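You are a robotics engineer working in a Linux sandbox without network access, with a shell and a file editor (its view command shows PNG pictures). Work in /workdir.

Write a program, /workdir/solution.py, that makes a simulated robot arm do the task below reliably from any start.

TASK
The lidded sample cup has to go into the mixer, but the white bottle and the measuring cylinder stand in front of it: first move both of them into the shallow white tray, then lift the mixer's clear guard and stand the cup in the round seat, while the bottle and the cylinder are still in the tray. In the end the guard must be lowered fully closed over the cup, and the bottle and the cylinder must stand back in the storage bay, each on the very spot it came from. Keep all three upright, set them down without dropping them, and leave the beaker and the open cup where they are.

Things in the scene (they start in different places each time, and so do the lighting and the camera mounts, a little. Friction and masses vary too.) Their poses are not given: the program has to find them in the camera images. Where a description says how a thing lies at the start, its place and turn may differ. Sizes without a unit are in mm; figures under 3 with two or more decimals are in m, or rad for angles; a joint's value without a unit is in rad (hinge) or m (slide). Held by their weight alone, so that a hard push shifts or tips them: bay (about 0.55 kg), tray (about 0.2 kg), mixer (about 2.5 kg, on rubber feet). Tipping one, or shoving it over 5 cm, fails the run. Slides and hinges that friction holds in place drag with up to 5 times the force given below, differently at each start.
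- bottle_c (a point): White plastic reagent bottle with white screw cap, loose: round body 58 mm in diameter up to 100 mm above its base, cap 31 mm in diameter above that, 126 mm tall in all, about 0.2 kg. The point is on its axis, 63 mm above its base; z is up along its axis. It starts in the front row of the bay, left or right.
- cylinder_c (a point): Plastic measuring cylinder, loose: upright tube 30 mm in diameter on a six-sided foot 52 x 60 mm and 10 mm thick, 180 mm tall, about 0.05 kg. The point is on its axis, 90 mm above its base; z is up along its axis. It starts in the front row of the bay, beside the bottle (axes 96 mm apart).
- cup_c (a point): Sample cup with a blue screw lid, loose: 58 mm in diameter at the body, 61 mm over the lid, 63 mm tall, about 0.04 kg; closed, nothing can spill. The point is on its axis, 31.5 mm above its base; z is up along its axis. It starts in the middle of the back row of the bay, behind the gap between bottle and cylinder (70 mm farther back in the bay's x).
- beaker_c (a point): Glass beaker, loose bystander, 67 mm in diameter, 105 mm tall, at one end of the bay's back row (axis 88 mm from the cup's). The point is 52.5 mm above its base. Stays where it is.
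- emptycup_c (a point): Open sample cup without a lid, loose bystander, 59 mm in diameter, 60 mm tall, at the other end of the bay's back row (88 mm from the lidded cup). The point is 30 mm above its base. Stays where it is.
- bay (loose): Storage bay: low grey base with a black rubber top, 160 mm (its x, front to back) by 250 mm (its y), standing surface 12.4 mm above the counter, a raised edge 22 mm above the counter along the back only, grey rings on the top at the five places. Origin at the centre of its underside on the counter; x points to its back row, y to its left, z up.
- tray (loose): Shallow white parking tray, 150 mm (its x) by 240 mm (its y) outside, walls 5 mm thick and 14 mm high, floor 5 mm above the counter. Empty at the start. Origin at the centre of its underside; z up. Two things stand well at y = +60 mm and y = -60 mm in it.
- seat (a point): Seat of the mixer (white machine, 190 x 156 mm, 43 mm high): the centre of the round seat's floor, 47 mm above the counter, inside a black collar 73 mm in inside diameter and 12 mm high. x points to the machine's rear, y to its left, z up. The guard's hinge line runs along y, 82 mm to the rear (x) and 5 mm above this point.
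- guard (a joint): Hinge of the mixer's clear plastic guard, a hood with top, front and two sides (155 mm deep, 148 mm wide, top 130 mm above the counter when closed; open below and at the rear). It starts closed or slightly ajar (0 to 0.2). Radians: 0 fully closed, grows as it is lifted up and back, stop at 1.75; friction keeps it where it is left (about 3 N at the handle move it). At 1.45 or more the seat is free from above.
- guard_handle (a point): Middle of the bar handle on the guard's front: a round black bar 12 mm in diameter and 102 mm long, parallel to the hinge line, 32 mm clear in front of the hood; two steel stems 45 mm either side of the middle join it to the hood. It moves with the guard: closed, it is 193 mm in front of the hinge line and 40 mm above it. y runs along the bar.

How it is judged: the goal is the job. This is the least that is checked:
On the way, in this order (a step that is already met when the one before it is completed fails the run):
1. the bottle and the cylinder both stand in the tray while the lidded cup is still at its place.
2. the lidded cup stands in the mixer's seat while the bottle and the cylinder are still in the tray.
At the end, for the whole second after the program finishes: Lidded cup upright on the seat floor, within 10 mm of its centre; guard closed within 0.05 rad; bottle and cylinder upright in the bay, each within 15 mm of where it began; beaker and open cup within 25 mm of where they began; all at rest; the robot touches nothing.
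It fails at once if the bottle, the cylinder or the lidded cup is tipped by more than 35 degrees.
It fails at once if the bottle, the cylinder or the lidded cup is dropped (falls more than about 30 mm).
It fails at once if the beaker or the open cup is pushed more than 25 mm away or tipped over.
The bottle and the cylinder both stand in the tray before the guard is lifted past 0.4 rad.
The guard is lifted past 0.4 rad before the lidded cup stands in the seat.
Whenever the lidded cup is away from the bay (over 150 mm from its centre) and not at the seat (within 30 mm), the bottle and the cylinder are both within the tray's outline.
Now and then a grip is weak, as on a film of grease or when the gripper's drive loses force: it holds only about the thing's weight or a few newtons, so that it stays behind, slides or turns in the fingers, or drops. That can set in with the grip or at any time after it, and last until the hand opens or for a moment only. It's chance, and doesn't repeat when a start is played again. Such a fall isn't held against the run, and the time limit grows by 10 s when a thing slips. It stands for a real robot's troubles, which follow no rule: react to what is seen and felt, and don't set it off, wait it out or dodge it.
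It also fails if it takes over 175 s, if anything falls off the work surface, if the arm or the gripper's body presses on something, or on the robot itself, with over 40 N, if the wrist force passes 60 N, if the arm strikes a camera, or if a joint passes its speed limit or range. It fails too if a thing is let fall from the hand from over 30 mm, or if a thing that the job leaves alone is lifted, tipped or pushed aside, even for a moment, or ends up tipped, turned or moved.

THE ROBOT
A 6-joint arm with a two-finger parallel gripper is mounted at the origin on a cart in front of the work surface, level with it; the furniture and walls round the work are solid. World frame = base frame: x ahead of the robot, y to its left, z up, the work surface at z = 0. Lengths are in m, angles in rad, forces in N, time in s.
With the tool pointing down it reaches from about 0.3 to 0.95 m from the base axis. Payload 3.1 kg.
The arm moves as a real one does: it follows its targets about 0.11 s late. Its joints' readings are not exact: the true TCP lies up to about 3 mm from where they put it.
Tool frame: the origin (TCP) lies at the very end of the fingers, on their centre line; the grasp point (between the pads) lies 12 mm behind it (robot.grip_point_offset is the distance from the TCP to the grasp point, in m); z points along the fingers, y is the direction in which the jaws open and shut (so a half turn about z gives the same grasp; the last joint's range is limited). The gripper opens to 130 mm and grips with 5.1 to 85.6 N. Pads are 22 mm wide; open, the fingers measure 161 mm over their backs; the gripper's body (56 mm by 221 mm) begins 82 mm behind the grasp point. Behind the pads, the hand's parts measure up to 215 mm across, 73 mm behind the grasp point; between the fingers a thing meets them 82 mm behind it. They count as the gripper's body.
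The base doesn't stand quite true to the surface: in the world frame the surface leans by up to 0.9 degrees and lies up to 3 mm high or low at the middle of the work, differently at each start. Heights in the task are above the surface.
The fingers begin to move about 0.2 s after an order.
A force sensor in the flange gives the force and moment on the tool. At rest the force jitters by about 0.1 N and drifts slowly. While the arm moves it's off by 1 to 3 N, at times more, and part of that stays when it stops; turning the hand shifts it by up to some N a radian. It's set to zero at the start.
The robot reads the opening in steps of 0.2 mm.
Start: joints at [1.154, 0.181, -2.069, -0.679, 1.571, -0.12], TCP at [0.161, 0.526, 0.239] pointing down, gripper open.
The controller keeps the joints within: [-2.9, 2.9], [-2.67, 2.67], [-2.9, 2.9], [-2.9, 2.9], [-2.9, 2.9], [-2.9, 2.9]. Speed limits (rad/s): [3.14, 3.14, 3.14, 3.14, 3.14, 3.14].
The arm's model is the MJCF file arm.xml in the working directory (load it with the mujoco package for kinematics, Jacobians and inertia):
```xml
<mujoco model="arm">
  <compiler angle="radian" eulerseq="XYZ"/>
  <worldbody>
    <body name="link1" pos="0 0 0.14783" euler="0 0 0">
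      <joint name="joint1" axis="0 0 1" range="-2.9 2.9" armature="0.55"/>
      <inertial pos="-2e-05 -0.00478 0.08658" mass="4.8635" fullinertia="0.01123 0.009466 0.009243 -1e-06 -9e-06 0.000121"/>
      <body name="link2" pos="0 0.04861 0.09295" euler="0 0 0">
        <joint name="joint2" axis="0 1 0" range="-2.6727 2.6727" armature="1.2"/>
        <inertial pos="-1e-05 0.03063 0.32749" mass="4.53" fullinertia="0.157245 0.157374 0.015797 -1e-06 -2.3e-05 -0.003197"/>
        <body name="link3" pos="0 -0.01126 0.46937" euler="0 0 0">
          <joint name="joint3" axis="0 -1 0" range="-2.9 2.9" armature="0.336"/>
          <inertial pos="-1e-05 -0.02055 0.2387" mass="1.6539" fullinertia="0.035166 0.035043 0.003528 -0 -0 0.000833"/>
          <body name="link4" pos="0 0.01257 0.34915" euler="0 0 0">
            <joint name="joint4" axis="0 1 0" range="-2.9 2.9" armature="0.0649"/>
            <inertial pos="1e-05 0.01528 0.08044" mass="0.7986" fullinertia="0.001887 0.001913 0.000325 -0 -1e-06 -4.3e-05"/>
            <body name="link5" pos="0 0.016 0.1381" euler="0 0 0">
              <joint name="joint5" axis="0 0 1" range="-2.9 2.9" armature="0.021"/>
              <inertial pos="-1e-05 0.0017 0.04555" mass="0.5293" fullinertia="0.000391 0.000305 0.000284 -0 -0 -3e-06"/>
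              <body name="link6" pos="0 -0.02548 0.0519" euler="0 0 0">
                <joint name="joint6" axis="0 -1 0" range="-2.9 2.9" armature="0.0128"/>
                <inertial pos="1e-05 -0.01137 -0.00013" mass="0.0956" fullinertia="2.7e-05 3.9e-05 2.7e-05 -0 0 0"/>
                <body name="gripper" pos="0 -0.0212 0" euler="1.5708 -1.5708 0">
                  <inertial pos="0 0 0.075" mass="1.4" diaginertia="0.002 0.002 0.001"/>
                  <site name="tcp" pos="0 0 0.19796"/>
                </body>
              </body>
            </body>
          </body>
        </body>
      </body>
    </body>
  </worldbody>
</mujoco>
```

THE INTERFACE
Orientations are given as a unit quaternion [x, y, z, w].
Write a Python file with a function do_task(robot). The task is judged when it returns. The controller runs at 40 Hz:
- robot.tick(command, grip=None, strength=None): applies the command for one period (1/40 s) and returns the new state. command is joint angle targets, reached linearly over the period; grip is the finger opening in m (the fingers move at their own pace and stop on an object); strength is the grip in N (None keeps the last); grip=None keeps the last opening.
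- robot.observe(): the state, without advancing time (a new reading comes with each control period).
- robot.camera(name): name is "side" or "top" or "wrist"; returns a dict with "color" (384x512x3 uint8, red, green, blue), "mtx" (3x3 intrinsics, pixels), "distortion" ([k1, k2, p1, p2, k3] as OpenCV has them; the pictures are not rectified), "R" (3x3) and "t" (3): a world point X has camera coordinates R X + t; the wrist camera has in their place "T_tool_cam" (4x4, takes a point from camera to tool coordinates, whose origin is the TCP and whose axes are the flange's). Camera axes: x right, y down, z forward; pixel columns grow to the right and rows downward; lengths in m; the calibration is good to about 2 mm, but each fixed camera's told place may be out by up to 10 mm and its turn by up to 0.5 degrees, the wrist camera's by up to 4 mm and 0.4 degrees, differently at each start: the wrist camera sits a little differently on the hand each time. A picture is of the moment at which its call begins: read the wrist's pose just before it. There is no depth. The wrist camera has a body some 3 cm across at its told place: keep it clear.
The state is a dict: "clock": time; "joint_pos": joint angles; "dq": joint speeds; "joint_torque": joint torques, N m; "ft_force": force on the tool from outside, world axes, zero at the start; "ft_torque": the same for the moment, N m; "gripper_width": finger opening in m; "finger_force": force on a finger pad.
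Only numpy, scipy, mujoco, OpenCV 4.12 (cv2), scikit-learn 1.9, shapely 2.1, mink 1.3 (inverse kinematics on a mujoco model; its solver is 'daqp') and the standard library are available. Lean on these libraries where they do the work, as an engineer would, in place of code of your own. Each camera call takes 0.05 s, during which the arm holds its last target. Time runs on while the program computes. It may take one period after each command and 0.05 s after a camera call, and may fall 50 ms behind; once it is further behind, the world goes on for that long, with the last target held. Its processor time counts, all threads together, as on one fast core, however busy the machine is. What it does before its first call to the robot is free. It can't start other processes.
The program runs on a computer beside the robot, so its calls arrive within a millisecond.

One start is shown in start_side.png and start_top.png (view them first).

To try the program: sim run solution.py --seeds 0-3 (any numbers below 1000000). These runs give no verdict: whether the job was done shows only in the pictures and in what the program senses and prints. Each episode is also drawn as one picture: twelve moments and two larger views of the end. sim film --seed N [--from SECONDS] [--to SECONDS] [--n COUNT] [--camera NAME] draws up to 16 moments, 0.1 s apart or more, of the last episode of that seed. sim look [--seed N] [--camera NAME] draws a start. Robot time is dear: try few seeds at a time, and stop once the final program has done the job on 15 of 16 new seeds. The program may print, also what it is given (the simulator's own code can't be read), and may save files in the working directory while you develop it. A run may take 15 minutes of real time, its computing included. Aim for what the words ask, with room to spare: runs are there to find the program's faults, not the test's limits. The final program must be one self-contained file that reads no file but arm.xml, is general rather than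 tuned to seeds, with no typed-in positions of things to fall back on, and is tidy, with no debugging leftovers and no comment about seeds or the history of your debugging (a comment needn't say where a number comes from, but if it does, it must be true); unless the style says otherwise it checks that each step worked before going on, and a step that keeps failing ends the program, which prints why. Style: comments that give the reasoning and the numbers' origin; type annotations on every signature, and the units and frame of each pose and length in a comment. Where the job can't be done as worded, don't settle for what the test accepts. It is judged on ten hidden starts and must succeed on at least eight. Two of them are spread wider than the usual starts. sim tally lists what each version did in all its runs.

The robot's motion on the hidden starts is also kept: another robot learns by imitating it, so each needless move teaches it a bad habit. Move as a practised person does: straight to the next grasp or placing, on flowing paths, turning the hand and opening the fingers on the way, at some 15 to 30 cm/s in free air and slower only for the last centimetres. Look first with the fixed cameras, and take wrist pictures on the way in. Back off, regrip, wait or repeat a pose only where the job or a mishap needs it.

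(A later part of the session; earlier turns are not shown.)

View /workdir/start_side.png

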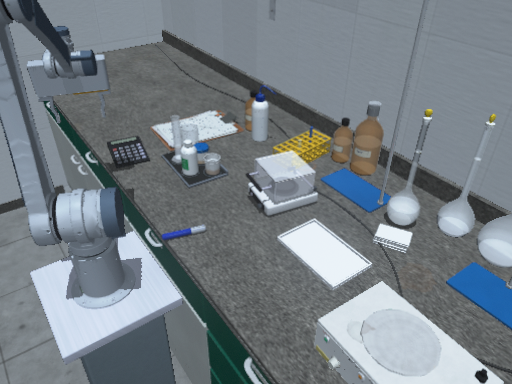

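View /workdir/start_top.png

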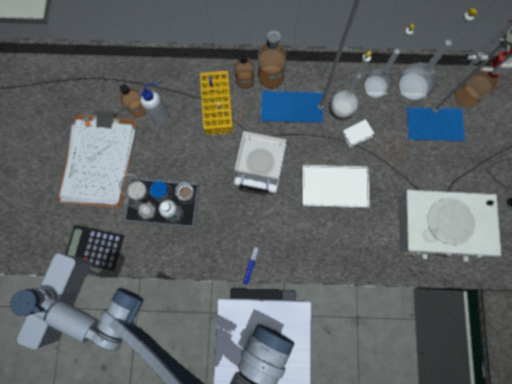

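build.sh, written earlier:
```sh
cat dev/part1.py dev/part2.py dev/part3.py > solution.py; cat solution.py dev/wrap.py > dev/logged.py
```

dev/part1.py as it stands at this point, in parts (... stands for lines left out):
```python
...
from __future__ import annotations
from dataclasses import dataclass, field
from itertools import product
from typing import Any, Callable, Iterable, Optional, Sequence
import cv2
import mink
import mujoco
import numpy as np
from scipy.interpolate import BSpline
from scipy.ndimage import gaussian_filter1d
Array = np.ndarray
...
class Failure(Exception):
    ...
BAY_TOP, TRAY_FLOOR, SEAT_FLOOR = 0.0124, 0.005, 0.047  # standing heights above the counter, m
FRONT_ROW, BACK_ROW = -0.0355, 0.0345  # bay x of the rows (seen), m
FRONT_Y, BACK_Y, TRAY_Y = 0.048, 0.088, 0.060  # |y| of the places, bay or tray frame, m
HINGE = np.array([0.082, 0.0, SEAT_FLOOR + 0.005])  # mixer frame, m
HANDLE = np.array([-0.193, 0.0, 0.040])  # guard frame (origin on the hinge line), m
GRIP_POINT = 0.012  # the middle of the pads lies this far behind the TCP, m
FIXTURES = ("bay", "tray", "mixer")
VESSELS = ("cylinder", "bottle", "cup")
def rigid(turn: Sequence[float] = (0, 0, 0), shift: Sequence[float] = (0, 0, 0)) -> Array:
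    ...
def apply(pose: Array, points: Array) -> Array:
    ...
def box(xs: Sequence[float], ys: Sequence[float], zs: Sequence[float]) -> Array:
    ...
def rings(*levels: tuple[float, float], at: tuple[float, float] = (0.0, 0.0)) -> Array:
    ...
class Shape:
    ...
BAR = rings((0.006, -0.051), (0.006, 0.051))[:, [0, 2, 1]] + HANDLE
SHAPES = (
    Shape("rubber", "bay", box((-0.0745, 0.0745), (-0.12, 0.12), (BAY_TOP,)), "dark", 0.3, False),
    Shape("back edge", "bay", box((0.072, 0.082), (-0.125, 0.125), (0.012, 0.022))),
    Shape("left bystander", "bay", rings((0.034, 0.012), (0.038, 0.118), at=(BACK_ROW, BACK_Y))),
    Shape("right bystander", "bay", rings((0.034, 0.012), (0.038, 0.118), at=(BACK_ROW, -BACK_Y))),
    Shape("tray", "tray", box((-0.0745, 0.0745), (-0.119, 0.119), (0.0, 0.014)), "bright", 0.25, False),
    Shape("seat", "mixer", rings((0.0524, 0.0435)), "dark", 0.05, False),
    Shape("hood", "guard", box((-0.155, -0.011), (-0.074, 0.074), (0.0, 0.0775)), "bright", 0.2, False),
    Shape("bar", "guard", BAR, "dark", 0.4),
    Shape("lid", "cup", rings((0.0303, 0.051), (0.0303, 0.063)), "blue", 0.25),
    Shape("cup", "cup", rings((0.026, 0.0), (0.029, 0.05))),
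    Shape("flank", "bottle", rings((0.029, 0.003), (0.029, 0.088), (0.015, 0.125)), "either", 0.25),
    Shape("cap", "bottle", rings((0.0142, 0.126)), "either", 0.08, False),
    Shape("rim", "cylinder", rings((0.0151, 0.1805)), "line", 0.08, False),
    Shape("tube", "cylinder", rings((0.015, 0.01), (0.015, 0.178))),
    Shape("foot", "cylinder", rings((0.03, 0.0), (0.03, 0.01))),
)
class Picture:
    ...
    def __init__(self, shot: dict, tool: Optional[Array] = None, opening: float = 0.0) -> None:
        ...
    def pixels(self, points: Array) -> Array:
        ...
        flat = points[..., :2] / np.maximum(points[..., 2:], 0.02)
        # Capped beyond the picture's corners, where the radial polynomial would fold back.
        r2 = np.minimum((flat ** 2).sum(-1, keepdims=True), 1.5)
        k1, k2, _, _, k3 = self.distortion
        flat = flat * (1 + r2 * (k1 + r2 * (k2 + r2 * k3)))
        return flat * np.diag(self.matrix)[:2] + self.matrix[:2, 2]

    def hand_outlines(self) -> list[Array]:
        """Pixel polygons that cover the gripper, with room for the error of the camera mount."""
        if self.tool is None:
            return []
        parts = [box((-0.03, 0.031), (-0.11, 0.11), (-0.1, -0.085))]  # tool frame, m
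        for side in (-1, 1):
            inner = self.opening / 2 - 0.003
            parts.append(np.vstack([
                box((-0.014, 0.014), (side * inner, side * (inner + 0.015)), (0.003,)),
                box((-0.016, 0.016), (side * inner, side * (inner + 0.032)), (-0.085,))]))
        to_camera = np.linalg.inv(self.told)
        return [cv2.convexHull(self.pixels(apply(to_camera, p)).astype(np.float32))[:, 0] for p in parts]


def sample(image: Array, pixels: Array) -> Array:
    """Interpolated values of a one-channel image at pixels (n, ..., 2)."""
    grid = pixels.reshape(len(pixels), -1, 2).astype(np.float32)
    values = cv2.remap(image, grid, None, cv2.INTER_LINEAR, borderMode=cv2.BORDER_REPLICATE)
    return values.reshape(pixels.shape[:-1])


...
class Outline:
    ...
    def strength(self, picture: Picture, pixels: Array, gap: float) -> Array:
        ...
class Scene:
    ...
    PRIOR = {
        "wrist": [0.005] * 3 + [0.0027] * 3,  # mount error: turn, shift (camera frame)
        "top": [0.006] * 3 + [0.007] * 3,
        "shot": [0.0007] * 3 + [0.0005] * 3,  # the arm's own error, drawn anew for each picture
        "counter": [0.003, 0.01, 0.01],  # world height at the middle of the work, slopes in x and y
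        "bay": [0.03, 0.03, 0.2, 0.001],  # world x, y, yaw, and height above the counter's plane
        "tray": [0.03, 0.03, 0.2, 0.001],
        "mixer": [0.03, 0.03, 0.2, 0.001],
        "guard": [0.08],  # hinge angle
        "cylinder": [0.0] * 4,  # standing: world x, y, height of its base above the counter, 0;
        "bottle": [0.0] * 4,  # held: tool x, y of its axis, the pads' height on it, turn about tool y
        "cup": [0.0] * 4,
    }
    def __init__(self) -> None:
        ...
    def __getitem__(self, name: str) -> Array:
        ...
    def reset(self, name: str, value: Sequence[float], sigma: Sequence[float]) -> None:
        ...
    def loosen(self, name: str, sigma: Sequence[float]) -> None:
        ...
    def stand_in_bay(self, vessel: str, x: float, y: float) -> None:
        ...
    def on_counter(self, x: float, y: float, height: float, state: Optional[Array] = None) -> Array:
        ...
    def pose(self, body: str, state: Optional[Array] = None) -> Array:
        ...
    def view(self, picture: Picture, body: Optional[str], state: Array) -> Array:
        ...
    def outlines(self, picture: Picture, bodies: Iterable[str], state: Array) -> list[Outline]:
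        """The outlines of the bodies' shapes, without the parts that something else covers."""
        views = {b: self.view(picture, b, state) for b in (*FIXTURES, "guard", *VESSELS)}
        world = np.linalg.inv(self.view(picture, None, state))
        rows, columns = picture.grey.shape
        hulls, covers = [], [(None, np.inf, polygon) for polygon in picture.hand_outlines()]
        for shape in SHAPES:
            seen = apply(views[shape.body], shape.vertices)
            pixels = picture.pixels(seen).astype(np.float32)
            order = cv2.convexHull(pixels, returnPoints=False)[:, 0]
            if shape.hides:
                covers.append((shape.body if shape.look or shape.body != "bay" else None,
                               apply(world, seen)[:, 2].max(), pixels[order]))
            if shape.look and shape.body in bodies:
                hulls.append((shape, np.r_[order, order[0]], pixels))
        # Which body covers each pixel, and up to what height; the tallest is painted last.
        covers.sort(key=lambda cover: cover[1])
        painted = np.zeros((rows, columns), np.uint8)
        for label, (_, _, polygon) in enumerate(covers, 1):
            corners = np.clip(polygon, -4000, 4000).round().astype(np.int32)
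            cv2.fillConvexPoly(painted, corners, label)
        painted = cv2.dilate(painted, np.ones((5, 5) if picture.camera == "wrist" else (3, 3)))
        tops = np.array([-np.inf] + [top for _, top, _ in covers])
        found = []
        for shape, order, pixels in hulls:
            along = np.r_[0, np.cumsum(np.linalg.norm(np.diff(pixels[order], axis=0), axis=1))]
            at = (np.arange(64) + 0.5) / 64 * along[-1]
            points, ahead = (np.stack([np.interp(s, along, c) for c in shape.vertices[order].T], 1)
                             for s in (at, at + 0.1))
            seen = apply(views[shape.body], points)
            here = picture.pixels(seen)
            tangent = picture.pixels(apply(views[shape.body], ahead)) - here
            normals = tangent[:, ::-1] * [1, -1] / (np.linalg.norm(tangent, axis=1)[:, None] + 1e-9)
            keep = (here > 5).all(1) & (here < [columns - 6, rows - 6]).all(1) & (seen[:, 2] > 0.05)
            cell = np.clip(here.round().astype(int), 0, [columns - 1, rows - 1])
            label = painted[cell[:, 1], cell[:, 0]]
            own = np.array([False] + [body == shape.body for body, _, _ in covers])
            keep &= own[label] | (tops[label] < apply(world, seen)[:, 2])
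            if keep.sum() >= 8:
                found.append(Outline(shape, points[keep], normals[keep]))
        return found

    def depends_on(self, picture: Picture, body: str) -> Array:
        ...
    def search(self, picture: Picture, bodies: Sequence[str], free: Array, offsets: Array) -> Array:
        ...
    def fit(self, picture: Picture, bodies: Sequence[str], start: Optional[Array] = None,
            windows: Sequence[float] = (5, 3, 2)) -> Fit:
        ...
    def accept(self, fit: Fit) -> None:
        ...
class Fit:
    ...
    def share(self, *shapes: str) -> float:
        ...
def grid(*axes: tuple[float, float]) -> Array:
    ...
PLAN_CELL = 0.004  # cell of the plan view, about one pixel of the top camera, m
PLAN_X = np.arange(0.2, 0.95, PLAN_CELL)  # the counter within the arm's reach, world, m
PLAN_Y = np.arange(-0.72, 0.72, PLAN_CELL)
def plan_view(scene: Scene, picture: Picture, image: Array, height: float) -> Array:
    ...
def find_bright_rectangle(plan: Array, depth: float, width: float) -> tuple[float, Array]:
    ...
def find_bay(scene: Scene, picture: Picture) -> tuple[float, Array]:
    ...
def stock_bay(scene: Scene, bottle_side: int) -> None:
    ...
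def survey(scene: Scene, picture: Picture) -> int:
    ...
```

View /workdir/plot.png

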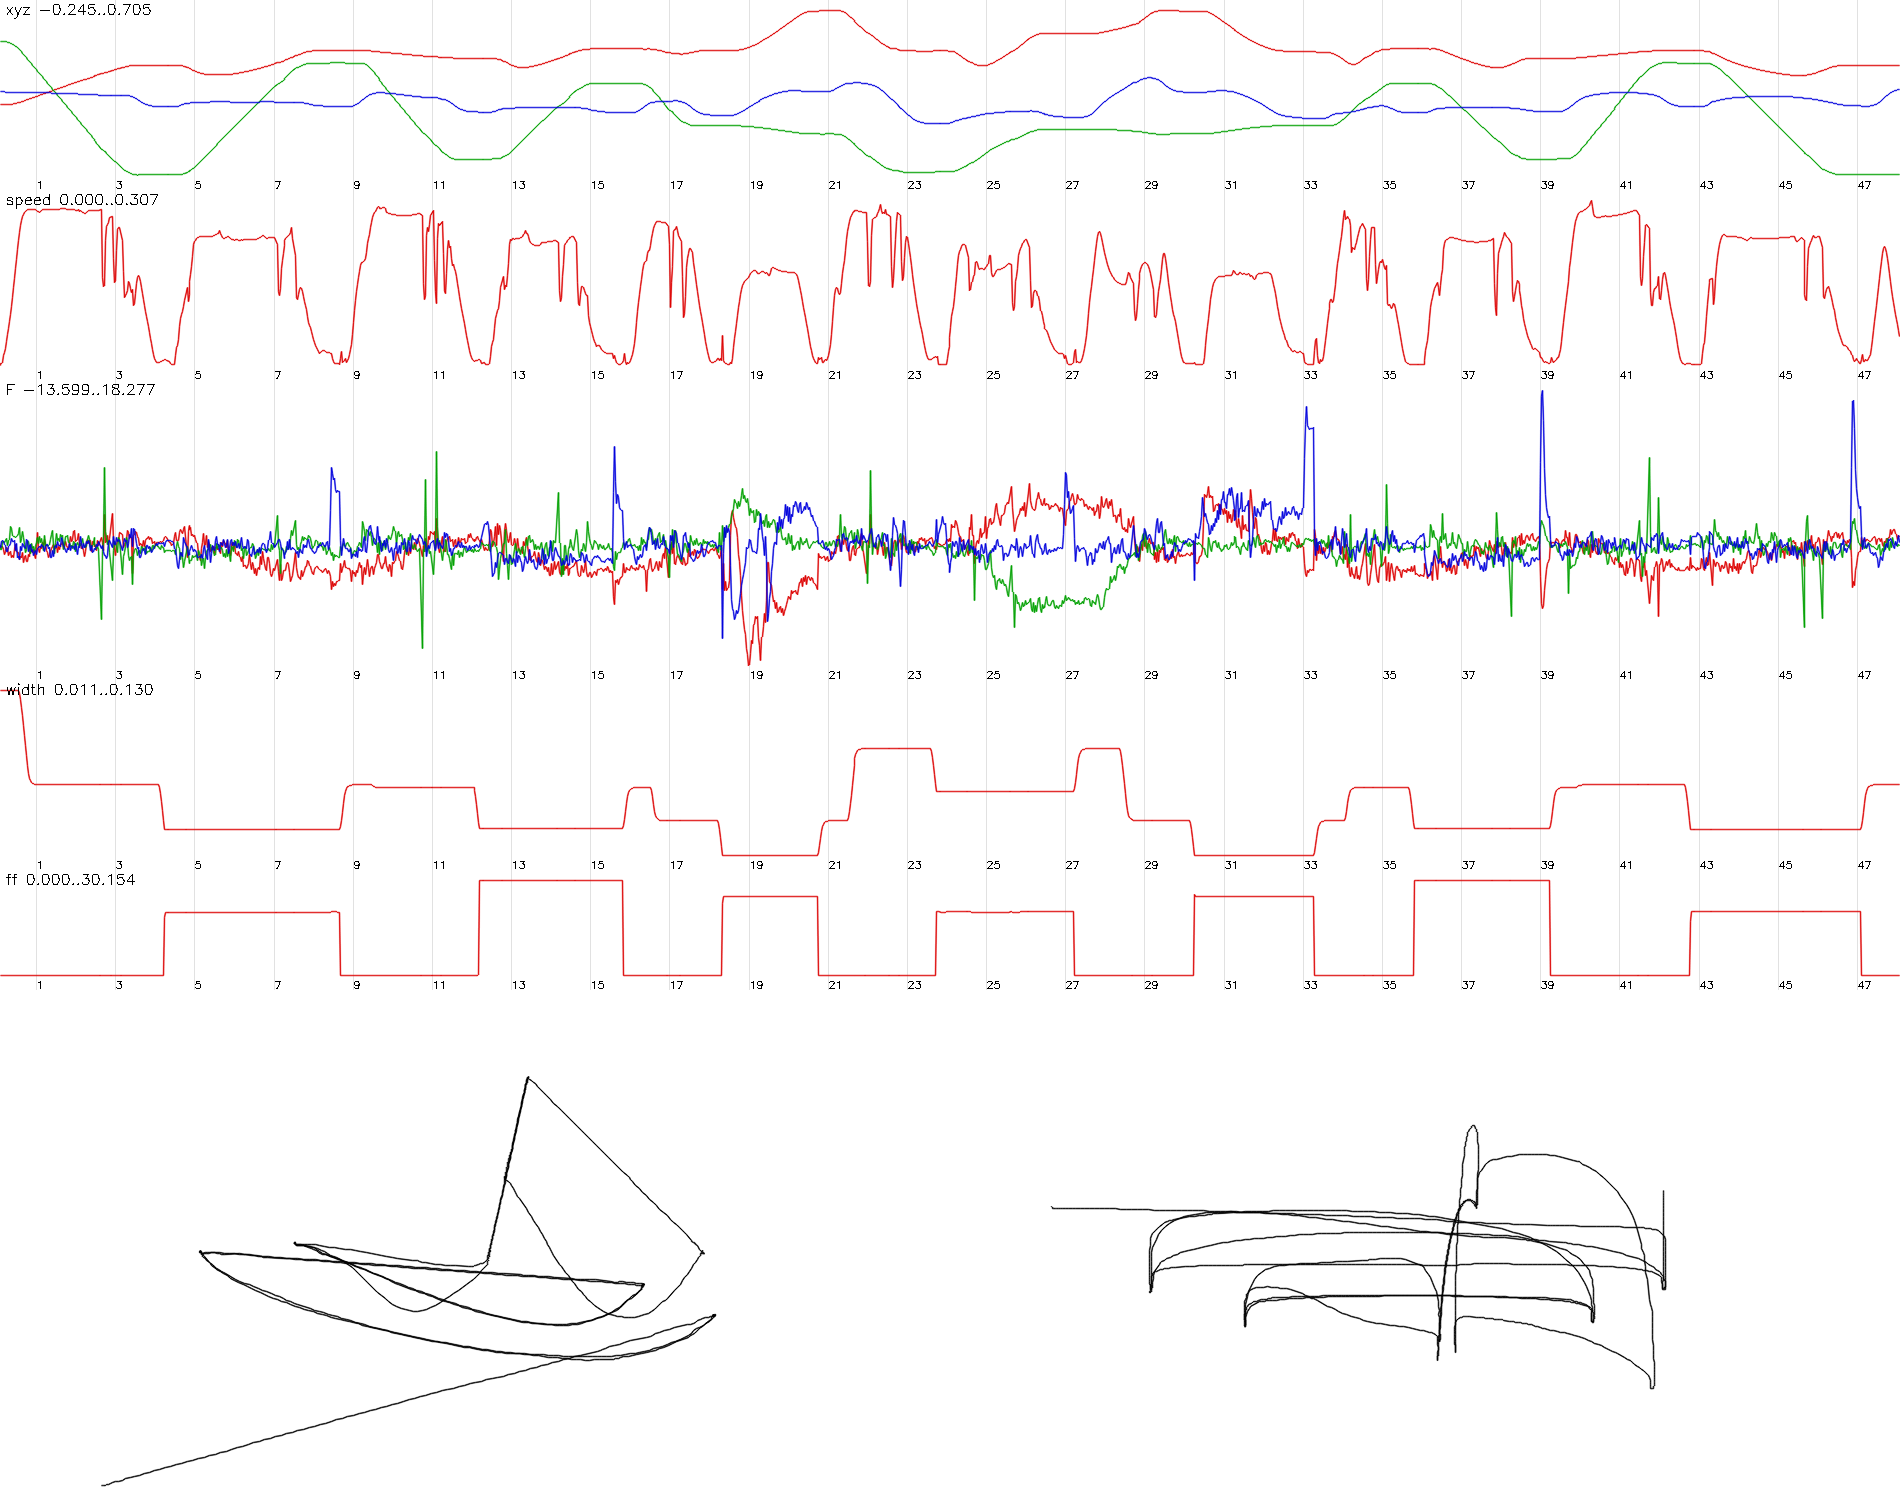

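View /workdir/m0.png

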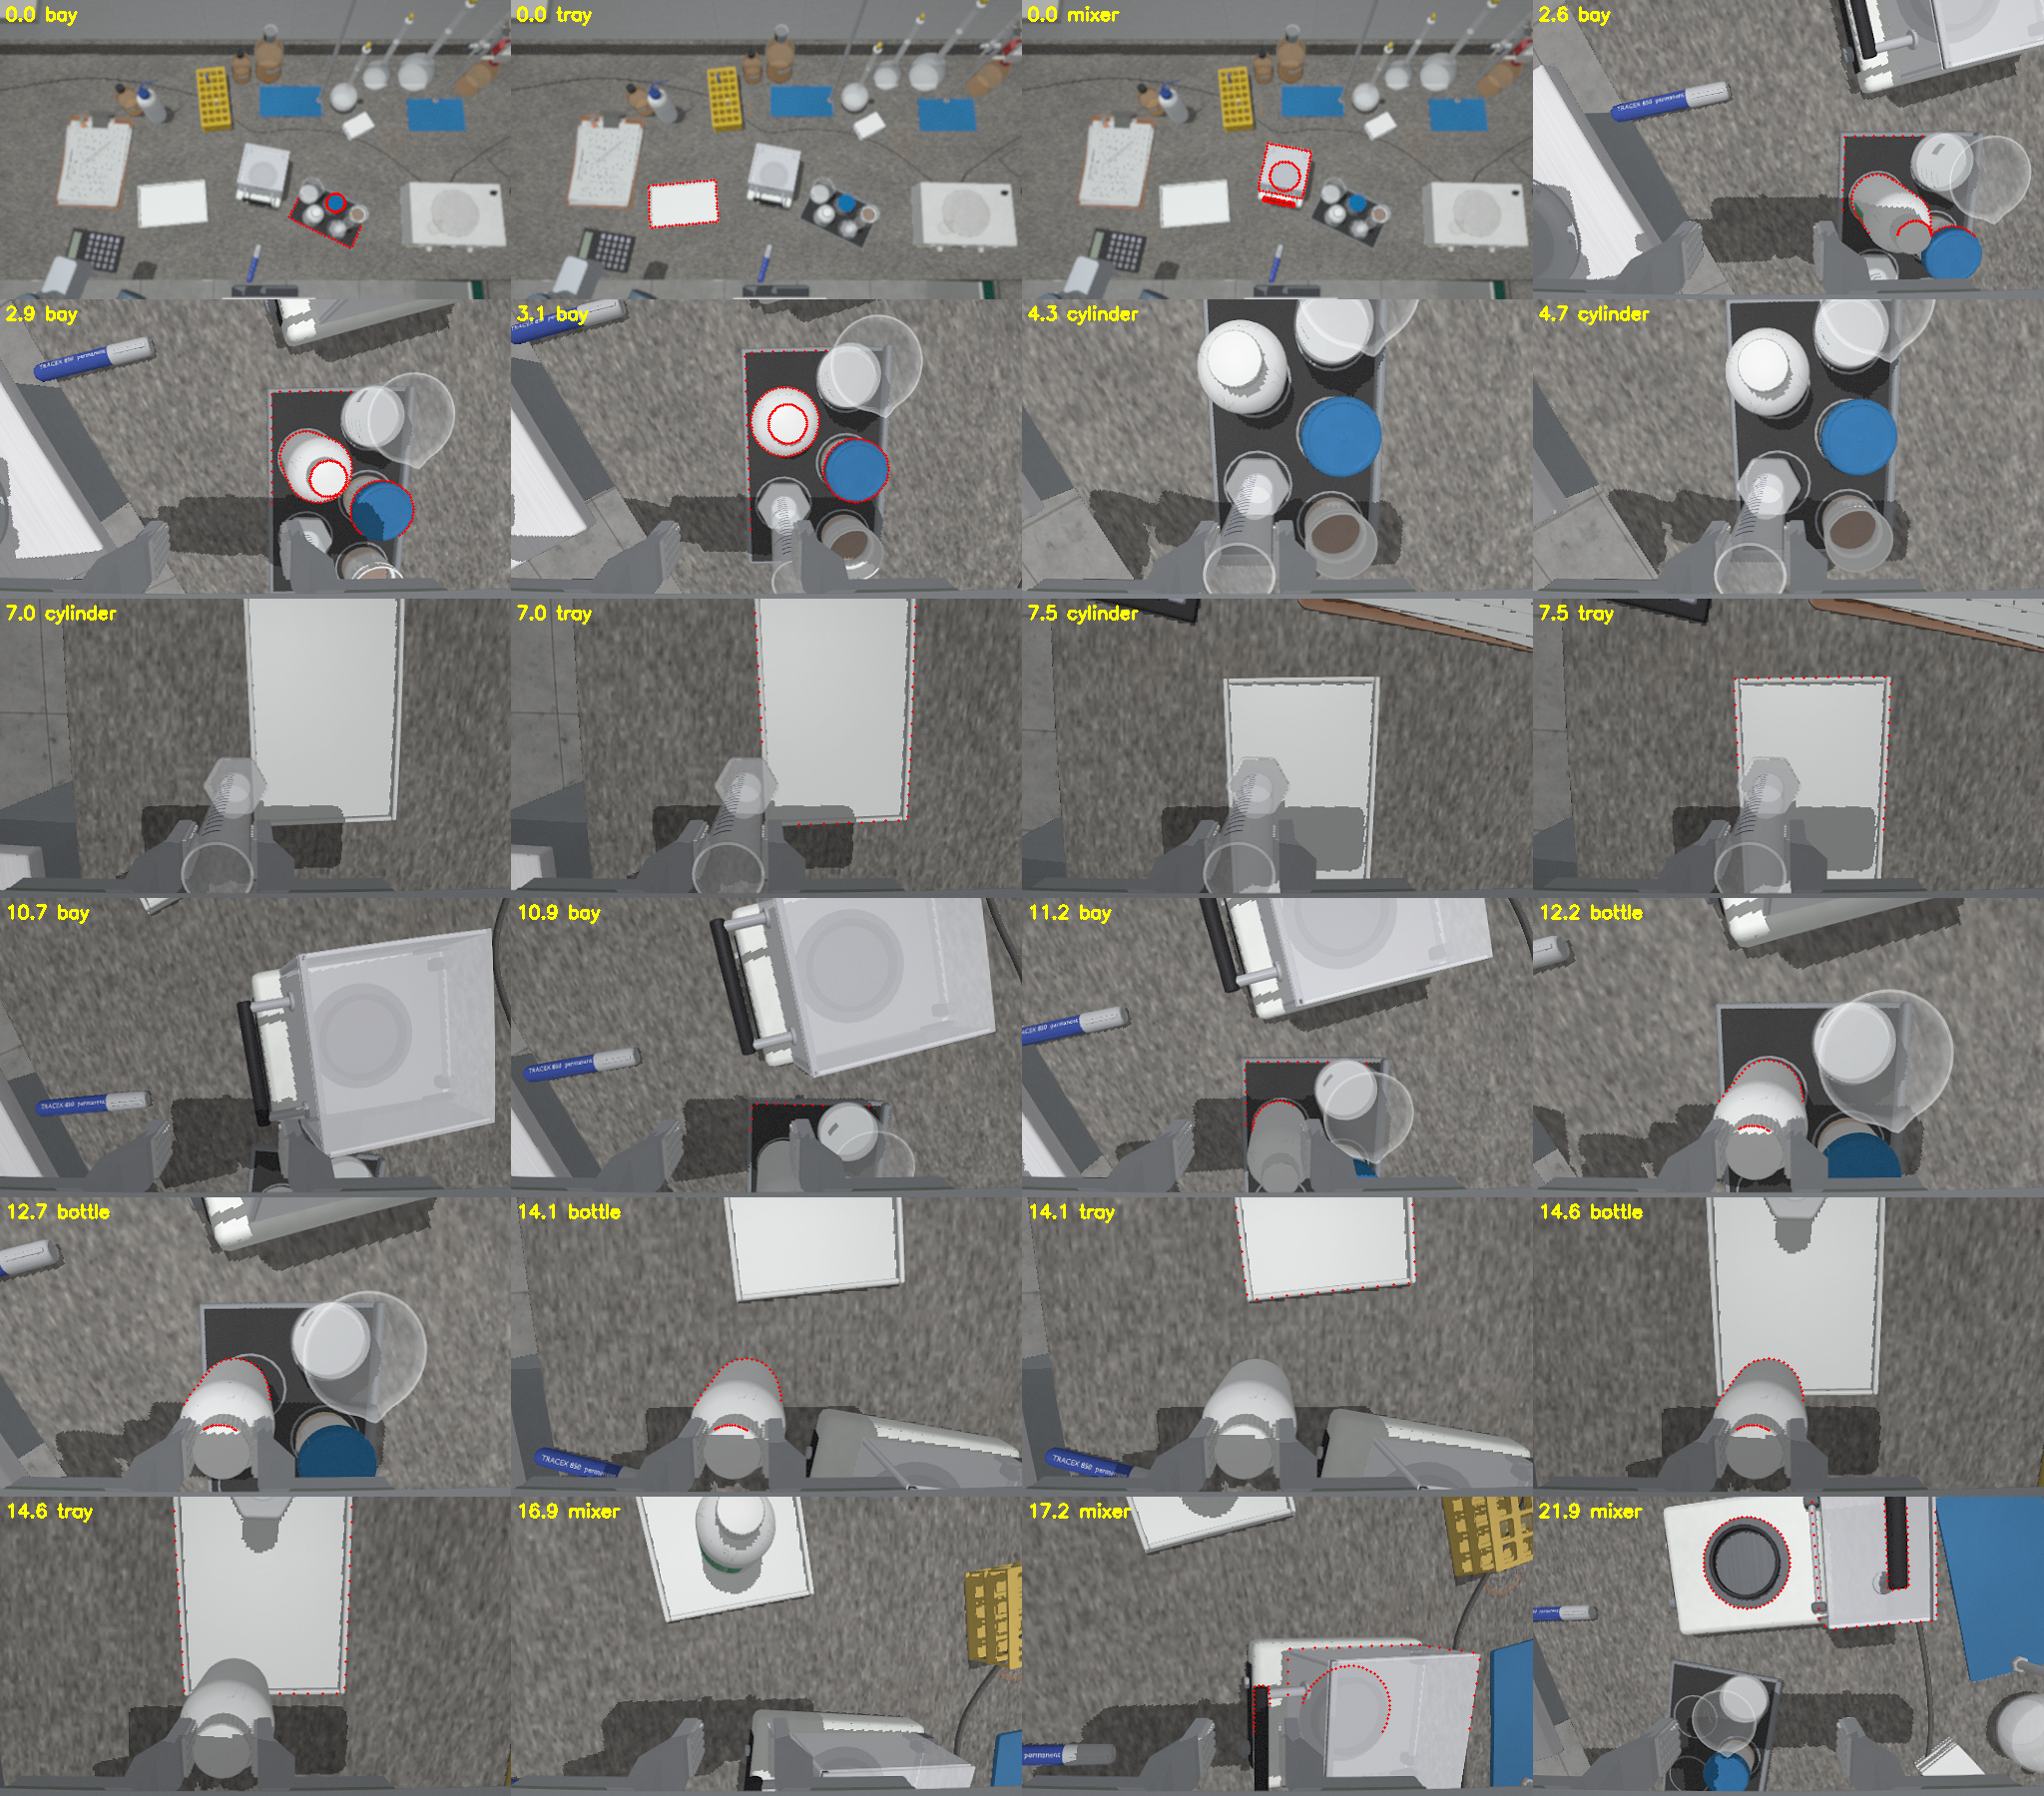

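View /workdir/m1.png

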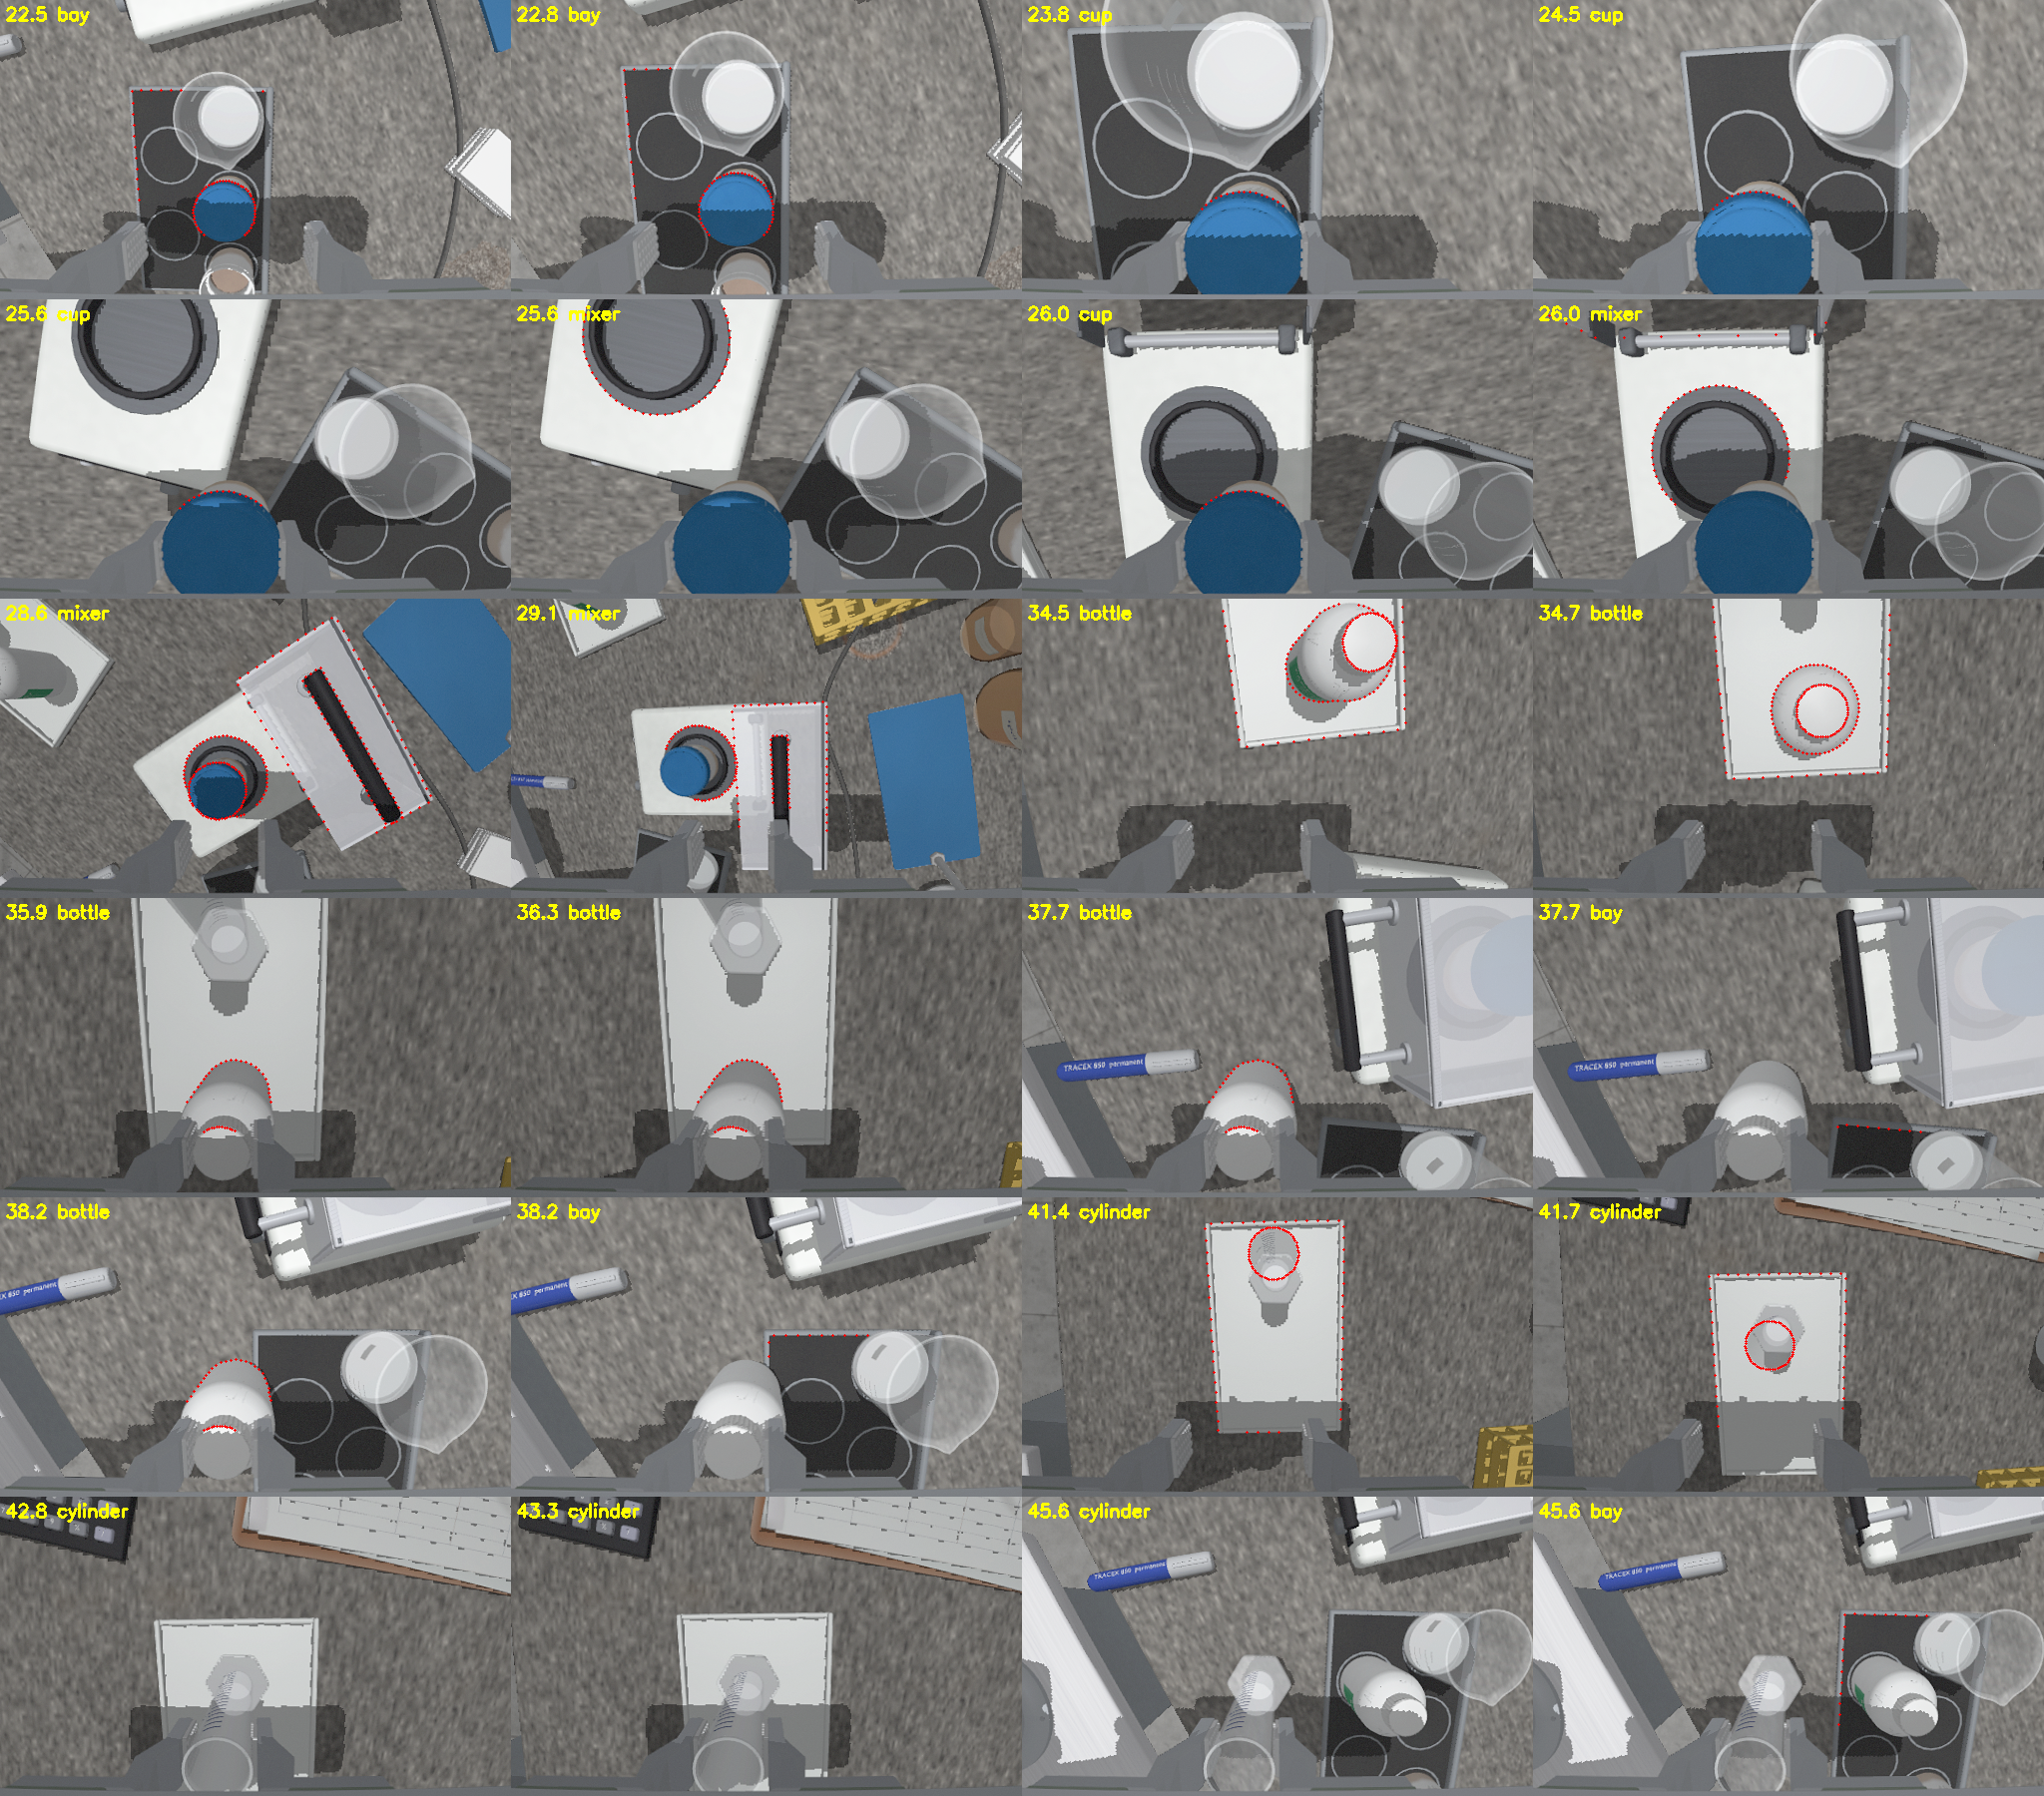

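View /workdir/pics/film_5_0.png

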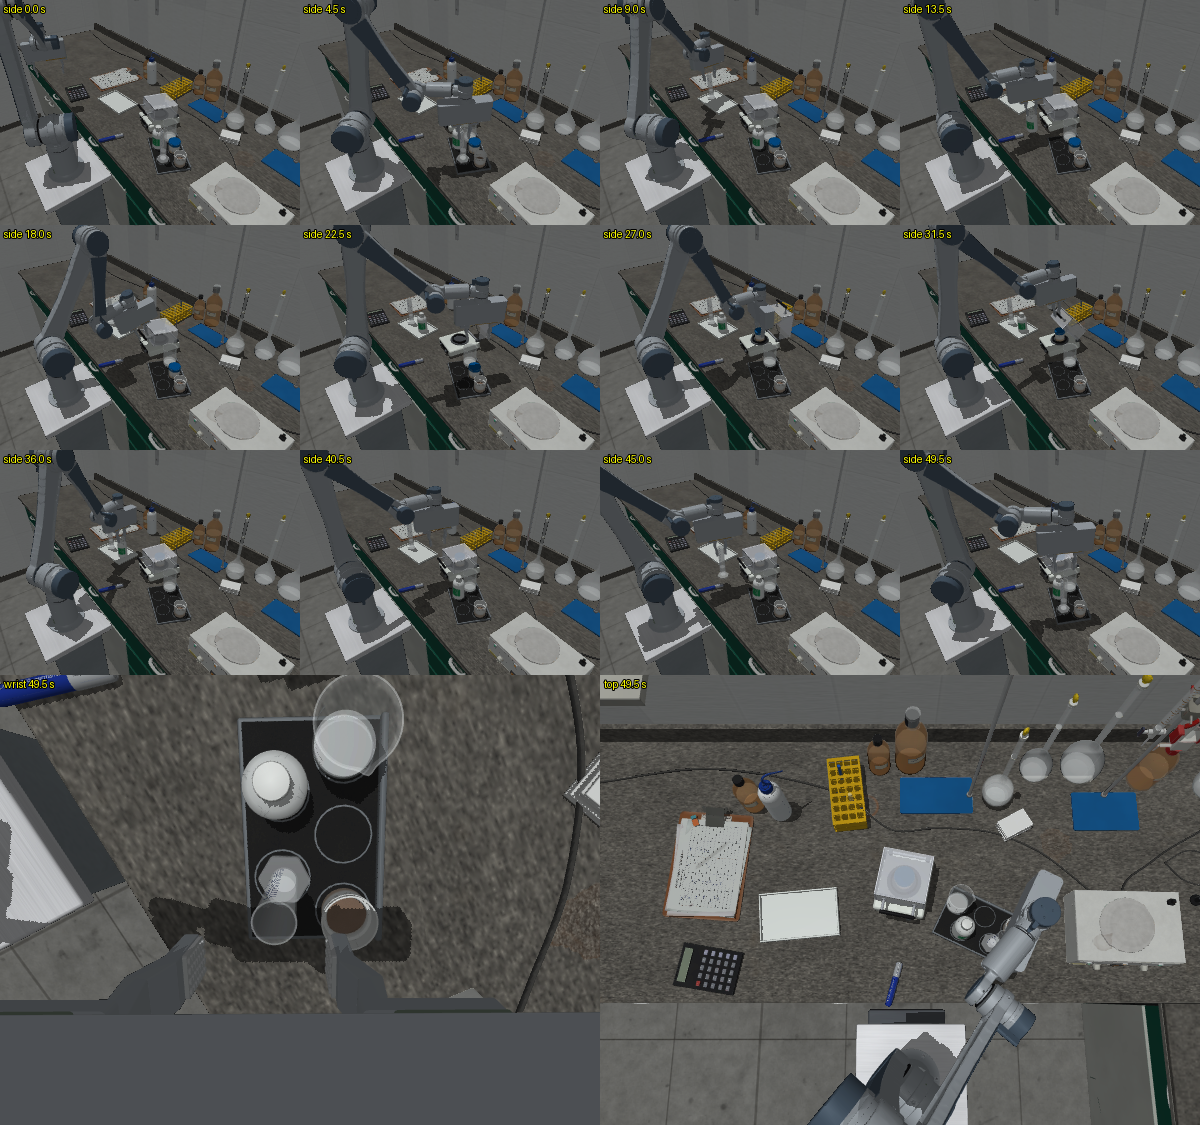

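```bash
cd /workdir; python - <<'E'
s=open('dev/part1.py').read()
i=s.index("    def hand_outlines");j=s.index("def sample(")
s=s[:i]+'''    def behind_hand(self, points: Array) -> Array:
        """Which of the points (n, 3; camera frame, m) the gripper hides."""
        if self.tool is None:
            return np.zeros(len(points), bool)
        # Boxes in the tool frame (seen), m: the body, then each finger's tip and its thicker root.
        inner = self.opening / 2
        boxes = [[(-0.03, -0.11, -0.1), (0.029, 0.11, -0.085)]]
        for side in (-1, 1):
            boxes += [[(-0.013, side * (inner + 0.001), -0.028), (0.013, side * (inner + 0.014), 0.002)],
                      [(-0.014, side * (inner + 0.004), -0.085), (0.014, side * (inner + 0.026), -0.028)]]
        rays = points @ self.told[:3, :3].T + 1e-9
        crossings = (np.array(boxes) - self.told[:3, 3]) / rays[:, None, None]
        enter, leave = crossings.min(2).max(-1), crossings.max(2).min(-1)
        return (enter < np.minimum(leave, 1)).any(1)


'''+s[j:]
s=s.replace("hulls, covers = [], [(None, np.inf, polygon) for polygon in picture.hand_outlines()]","hulls, covers = [], []")
s=s.replace("            if keep.sum() >= 8:","            keep &= ~picture.behind_hand(seen)\n            if keep.sum() >= 8:")
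open('dev/part1.py','w').write(s)
E
sh dev/build.sh; sim run dev/logged.py --seeds 1-5
```

```text
seed 1: ran (53.08 s)
  peaks (forces smoothed over 0.04 s; joint_speed as a share of its limit): {'wrist_N': 14.12, 'joint_speed': 0.54}
  printed:
    cylinder touched True height err -0.0011019958164724614 [-1.32684484e-03 -4.03731642e-05  1.49905631e-01 -1.54045662e-03]
    bottle touched True height err -0.0009042848301746365 [-4.70799992e-04 -7.12757719e-05  1.16610917e-01 -2.77982953e-03]
    bar True 0.011349999999999999 [0.10991839]
    cup touched True height err -0.003422949960417359 [1.10735070e-03 8.07626900e-05 5.14817467e-02 6.56032208e-03]
    bar True 0.011349999999999999 [1.61559821]
    closed at -0.023860513204903837
    bottle touched True height err 0.0007438197872001234 [-1.55014508e-03  8.21442636e-05  1.17629900e-01  2.75902453e-03]
    cylinder touched True height err 0.0005840448776725854 [ 2.22189722e-03 -9.75443894e-05  1.50126166e-01 -4.57862550e-03]
    cylinder [ 0.00089317 -0.00025905  0.00026913]
    bottle [ 0.00054173  0.00111841 -0.00012677]
    data/run_6c70_14553.pkl
seed 2: ran (33.9 s)
  peaks (forces smoothed over 0.04 s; joint_speed as a share of its limit): {'wrist_N': 18.92, 'joint_speed': 0.42}
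  printed:
    cylinder touched True height err 0.00012754910706442354 [-1.19988807e-03  4.85024357e-05  1.50363094e-01  3.11104015e-03]
    bottle touched True height err -0.0014789038746061073 [-0.00090243 -0.00016024  0.11817931 -0.00095642]
    bar True 0.011349999999999999 [0.11699122]
    cup touched True height err -0.004011729172983821 [-0.00077022  0.0001031   0.05277109  0.00646637]
    bar True 0.011349999999999999 [1.61923285]
    closed at -0.028069081299859393
      ~~~^^^^^^^^^^^
      File "/workdir/dev/logged.py", line 969, in do_task
        Job(robot).run()
        ~~~~~~~~~~~~~~^^
      File "/workdir/dev/logged.py", line 961, in run
        assert self.pick(vessel, "tray", [(0.14, at), (0.085, at)])
               ~~~~~~~~~^^^^^^^^^^^^^^^^^^^^^^^^^^^^^^^^^^^^^^^^^^^
      File "/workdir/dev/logged.py", line 838, in pick
        self.follow(path, FREE_SPEED, goal, looks + [(self.length(path) - self.exit - 0.02, lambda: setattr(arm, "opening", grip.opening))])
        ~~~~~~~~~~~^^^^^^^^^^^^^^^^^^^^^^^^^^^^^^^^^^^^^^^^^^^^^^^^^^^^^^^^^^^^^^^^^^^^^^^^^^^^^^^^^^^^^^^^^^^^^^^^^^^^^^^^^^^^^^^^^^^^^^^^^
      File "/workdir/dev/logged.py", line 769, in follow
        self.arm.step(poses[k])
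        ~~~~~~~~~~~~~^^^^^^^^^^
      File "/workdir/dev/logged.py", line 542, in step
        raise Failure(f"the arm cannot reach {pose[:3].round(3)}")
    program.Failure: the arm cannot reach [ 0.304 -0.219  0.111]
    
    data/run_e603_14545.pkl
seed 3: ran (35.55 s, 0.05 s of it while the program computed)
  peaks (forces smoothed over 0.04 s; joint_speed as a share of its limit): {'wrist_N': 15.27, 'joint_speed': 0.61}
  printed:
    cylinder touched True height err -0.002103429452047994 [2.75298319e-04 5.77945257e-05 1.49904984e-01 1.98269536e-03]
    bottle touched True height err -0.0007641170411226911 [ 4.75192554e-04 -3.82620143e-05  1.16409002e-01  6.98529655e-03]
    bar True 0.011349999999999999 [0.02275149]
    cup touched True height err -0.004225894511472769 [-5.37589935e-04 -1.32000033e-05  5.21791831e-02  1.03716175e-02]
    bar True 0.011349999999999999 [1.61062616]
    closed at -0.0321173052031384
      ~~~^^^^^^^^^^^
      File "/workdir/dev/logged.py", line 969, in do_task
        Job(robot).run()
        ~~~~~~~~~~~~~~^^
      File "/workdir/dev/logged.py", line 961, in run
        assert self.pick(vessel, "tray", [(0.14, at), (0.085, at)])
               ~~~~~~~~~^^^^^^^^^^^^^^^^^^^^^^^^^^^^^^^^^^^^^^^^^^^
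      File "/workdir/dev/logged.py", line 838, in pick
        self.follow(path, FREE_SPEED, goal, looks + [(self.length(path) - self.exit - 0.02, lambda: setattr(arm, "opening", grip.opening))])
        ~~~~~~~~~~~^^^^^^^^^^^^^^^^^^^^^^^^^^^^^^^^^^^^^^^^^^^^^^^^^^^^^^^^^^^^^^^^^^^^^^^^^^^^^^^^^^^^^^^^^^^^^^^^^^^^^^^^^^^^^^^^^^^^^^^^^
      File "/workdir/dev/logged.py", line 769, in follow
        self.arm.step(poses[k])
        ~~~~~~~~~~~~~^^^^^^^^^^
      File "/workdir/dev/logged.py", line 542, in step
        raise Failure(f"the arm cannot reach {pose[:3].round(3)}")
    program.Failure: the arm cannot reach [ 0.402 -0.02   0.103]
    
    data/run_a18c_14537.pkl
seed 4: ran (47.85 s)
  peaks (forces smoothed over 0.04 s; joint_speed as a share of its limit): {'wrist_N': 20.14, 'joint_speed': 0.41}
  printed:
    cylinder touched True height err -0.0026565336978371873 [ 6.80400013e-04 -7.08960270e-06  1.49475125e-01 -1.08066923e-03]
    bottle touched True height err -0.0012557554958663253 [ 6.71534136e-04 -1.21589618e-05  1.18500970e-01 -1.49261955e-02]
    bar True 0.010669 [0.04177229]
    cup touched True height err -0.0035441545837087635 [8.28839302e-04 8.49628456e-05 5.13713311e-02 9.26472895e-03]
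    bar True 0.011349999999999999 [1.62073599]
    closed at -0.02985963400440533
    bottle touched True height err 0.0015759388791955547 [-0.00028294  0.00016948  0.1172478  -0.00173694]
    cylinder touched True height err 0.002728028015239559 [-4.03724058e-04 -4.01691104e-05  1.49726998e-01 -1.45418479e-03]
    cylinder [0.00130779 0.00093059 0.00233331]
    bottle [-0.00088869 -0.00073897  0.00034001]
    data/run_3a1d_14553.pkl
seed 5: ran (48.68 s)
  peaks (forces smoothed over 0.04 s; joint_speed as a share of its limit): {'wrist_N': 13.62, 'joint_speed': 0.48}
  printed:
    cylinder touched True height err -0.0010204516973294714 [-6.35456487e-04  4.11887833e-05  1.50014171e-01 -7.27517019e-04]
    bottle touched True height err -0.0011199865055863756 [-0.00114867 -0.00015537  0.11675852 -0.00689062]
    bar True 0.011349999999999999 [0.02924529]
    cup touched True height err -0.003350118940327795 [-0.00058416 -0.00048778  0.05200713  0.00806519]
    bar True 0.011349999999999999 [1.6216615]
    closed at -0.025596431884666444
    bottle touched True height err 0.001299213779197803 [ 0.00061726 -0.00027646  0.11682966 -0.00206682]
    cylinder touched True height err 0.0032026970148259287 [ 3.79715614e-04 -1.14465762e-04  1.49654981e-01 -9.97112138e-04]
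    cylinder [ 0.00083704 -0.00031715  0.00214604]
    bottle [ 8.52291290e-04 -3.55772834e-04  7.62922814e-05]
    data/run_fd45_14588.pkl
seed 1 drawn, picture: /workdir/pics/film_10_1.png
seed 2 drawn, picture: /workdir/pics/film_10_2.png
seed 3 drawn, picture: /workdir/pics/film_10_3.png
seed 4 drawn, picture: /workdir/pics/film_10_4.png
seed 5 drawn, picture: /workdir/pics/film_10_5.png
5 run
```

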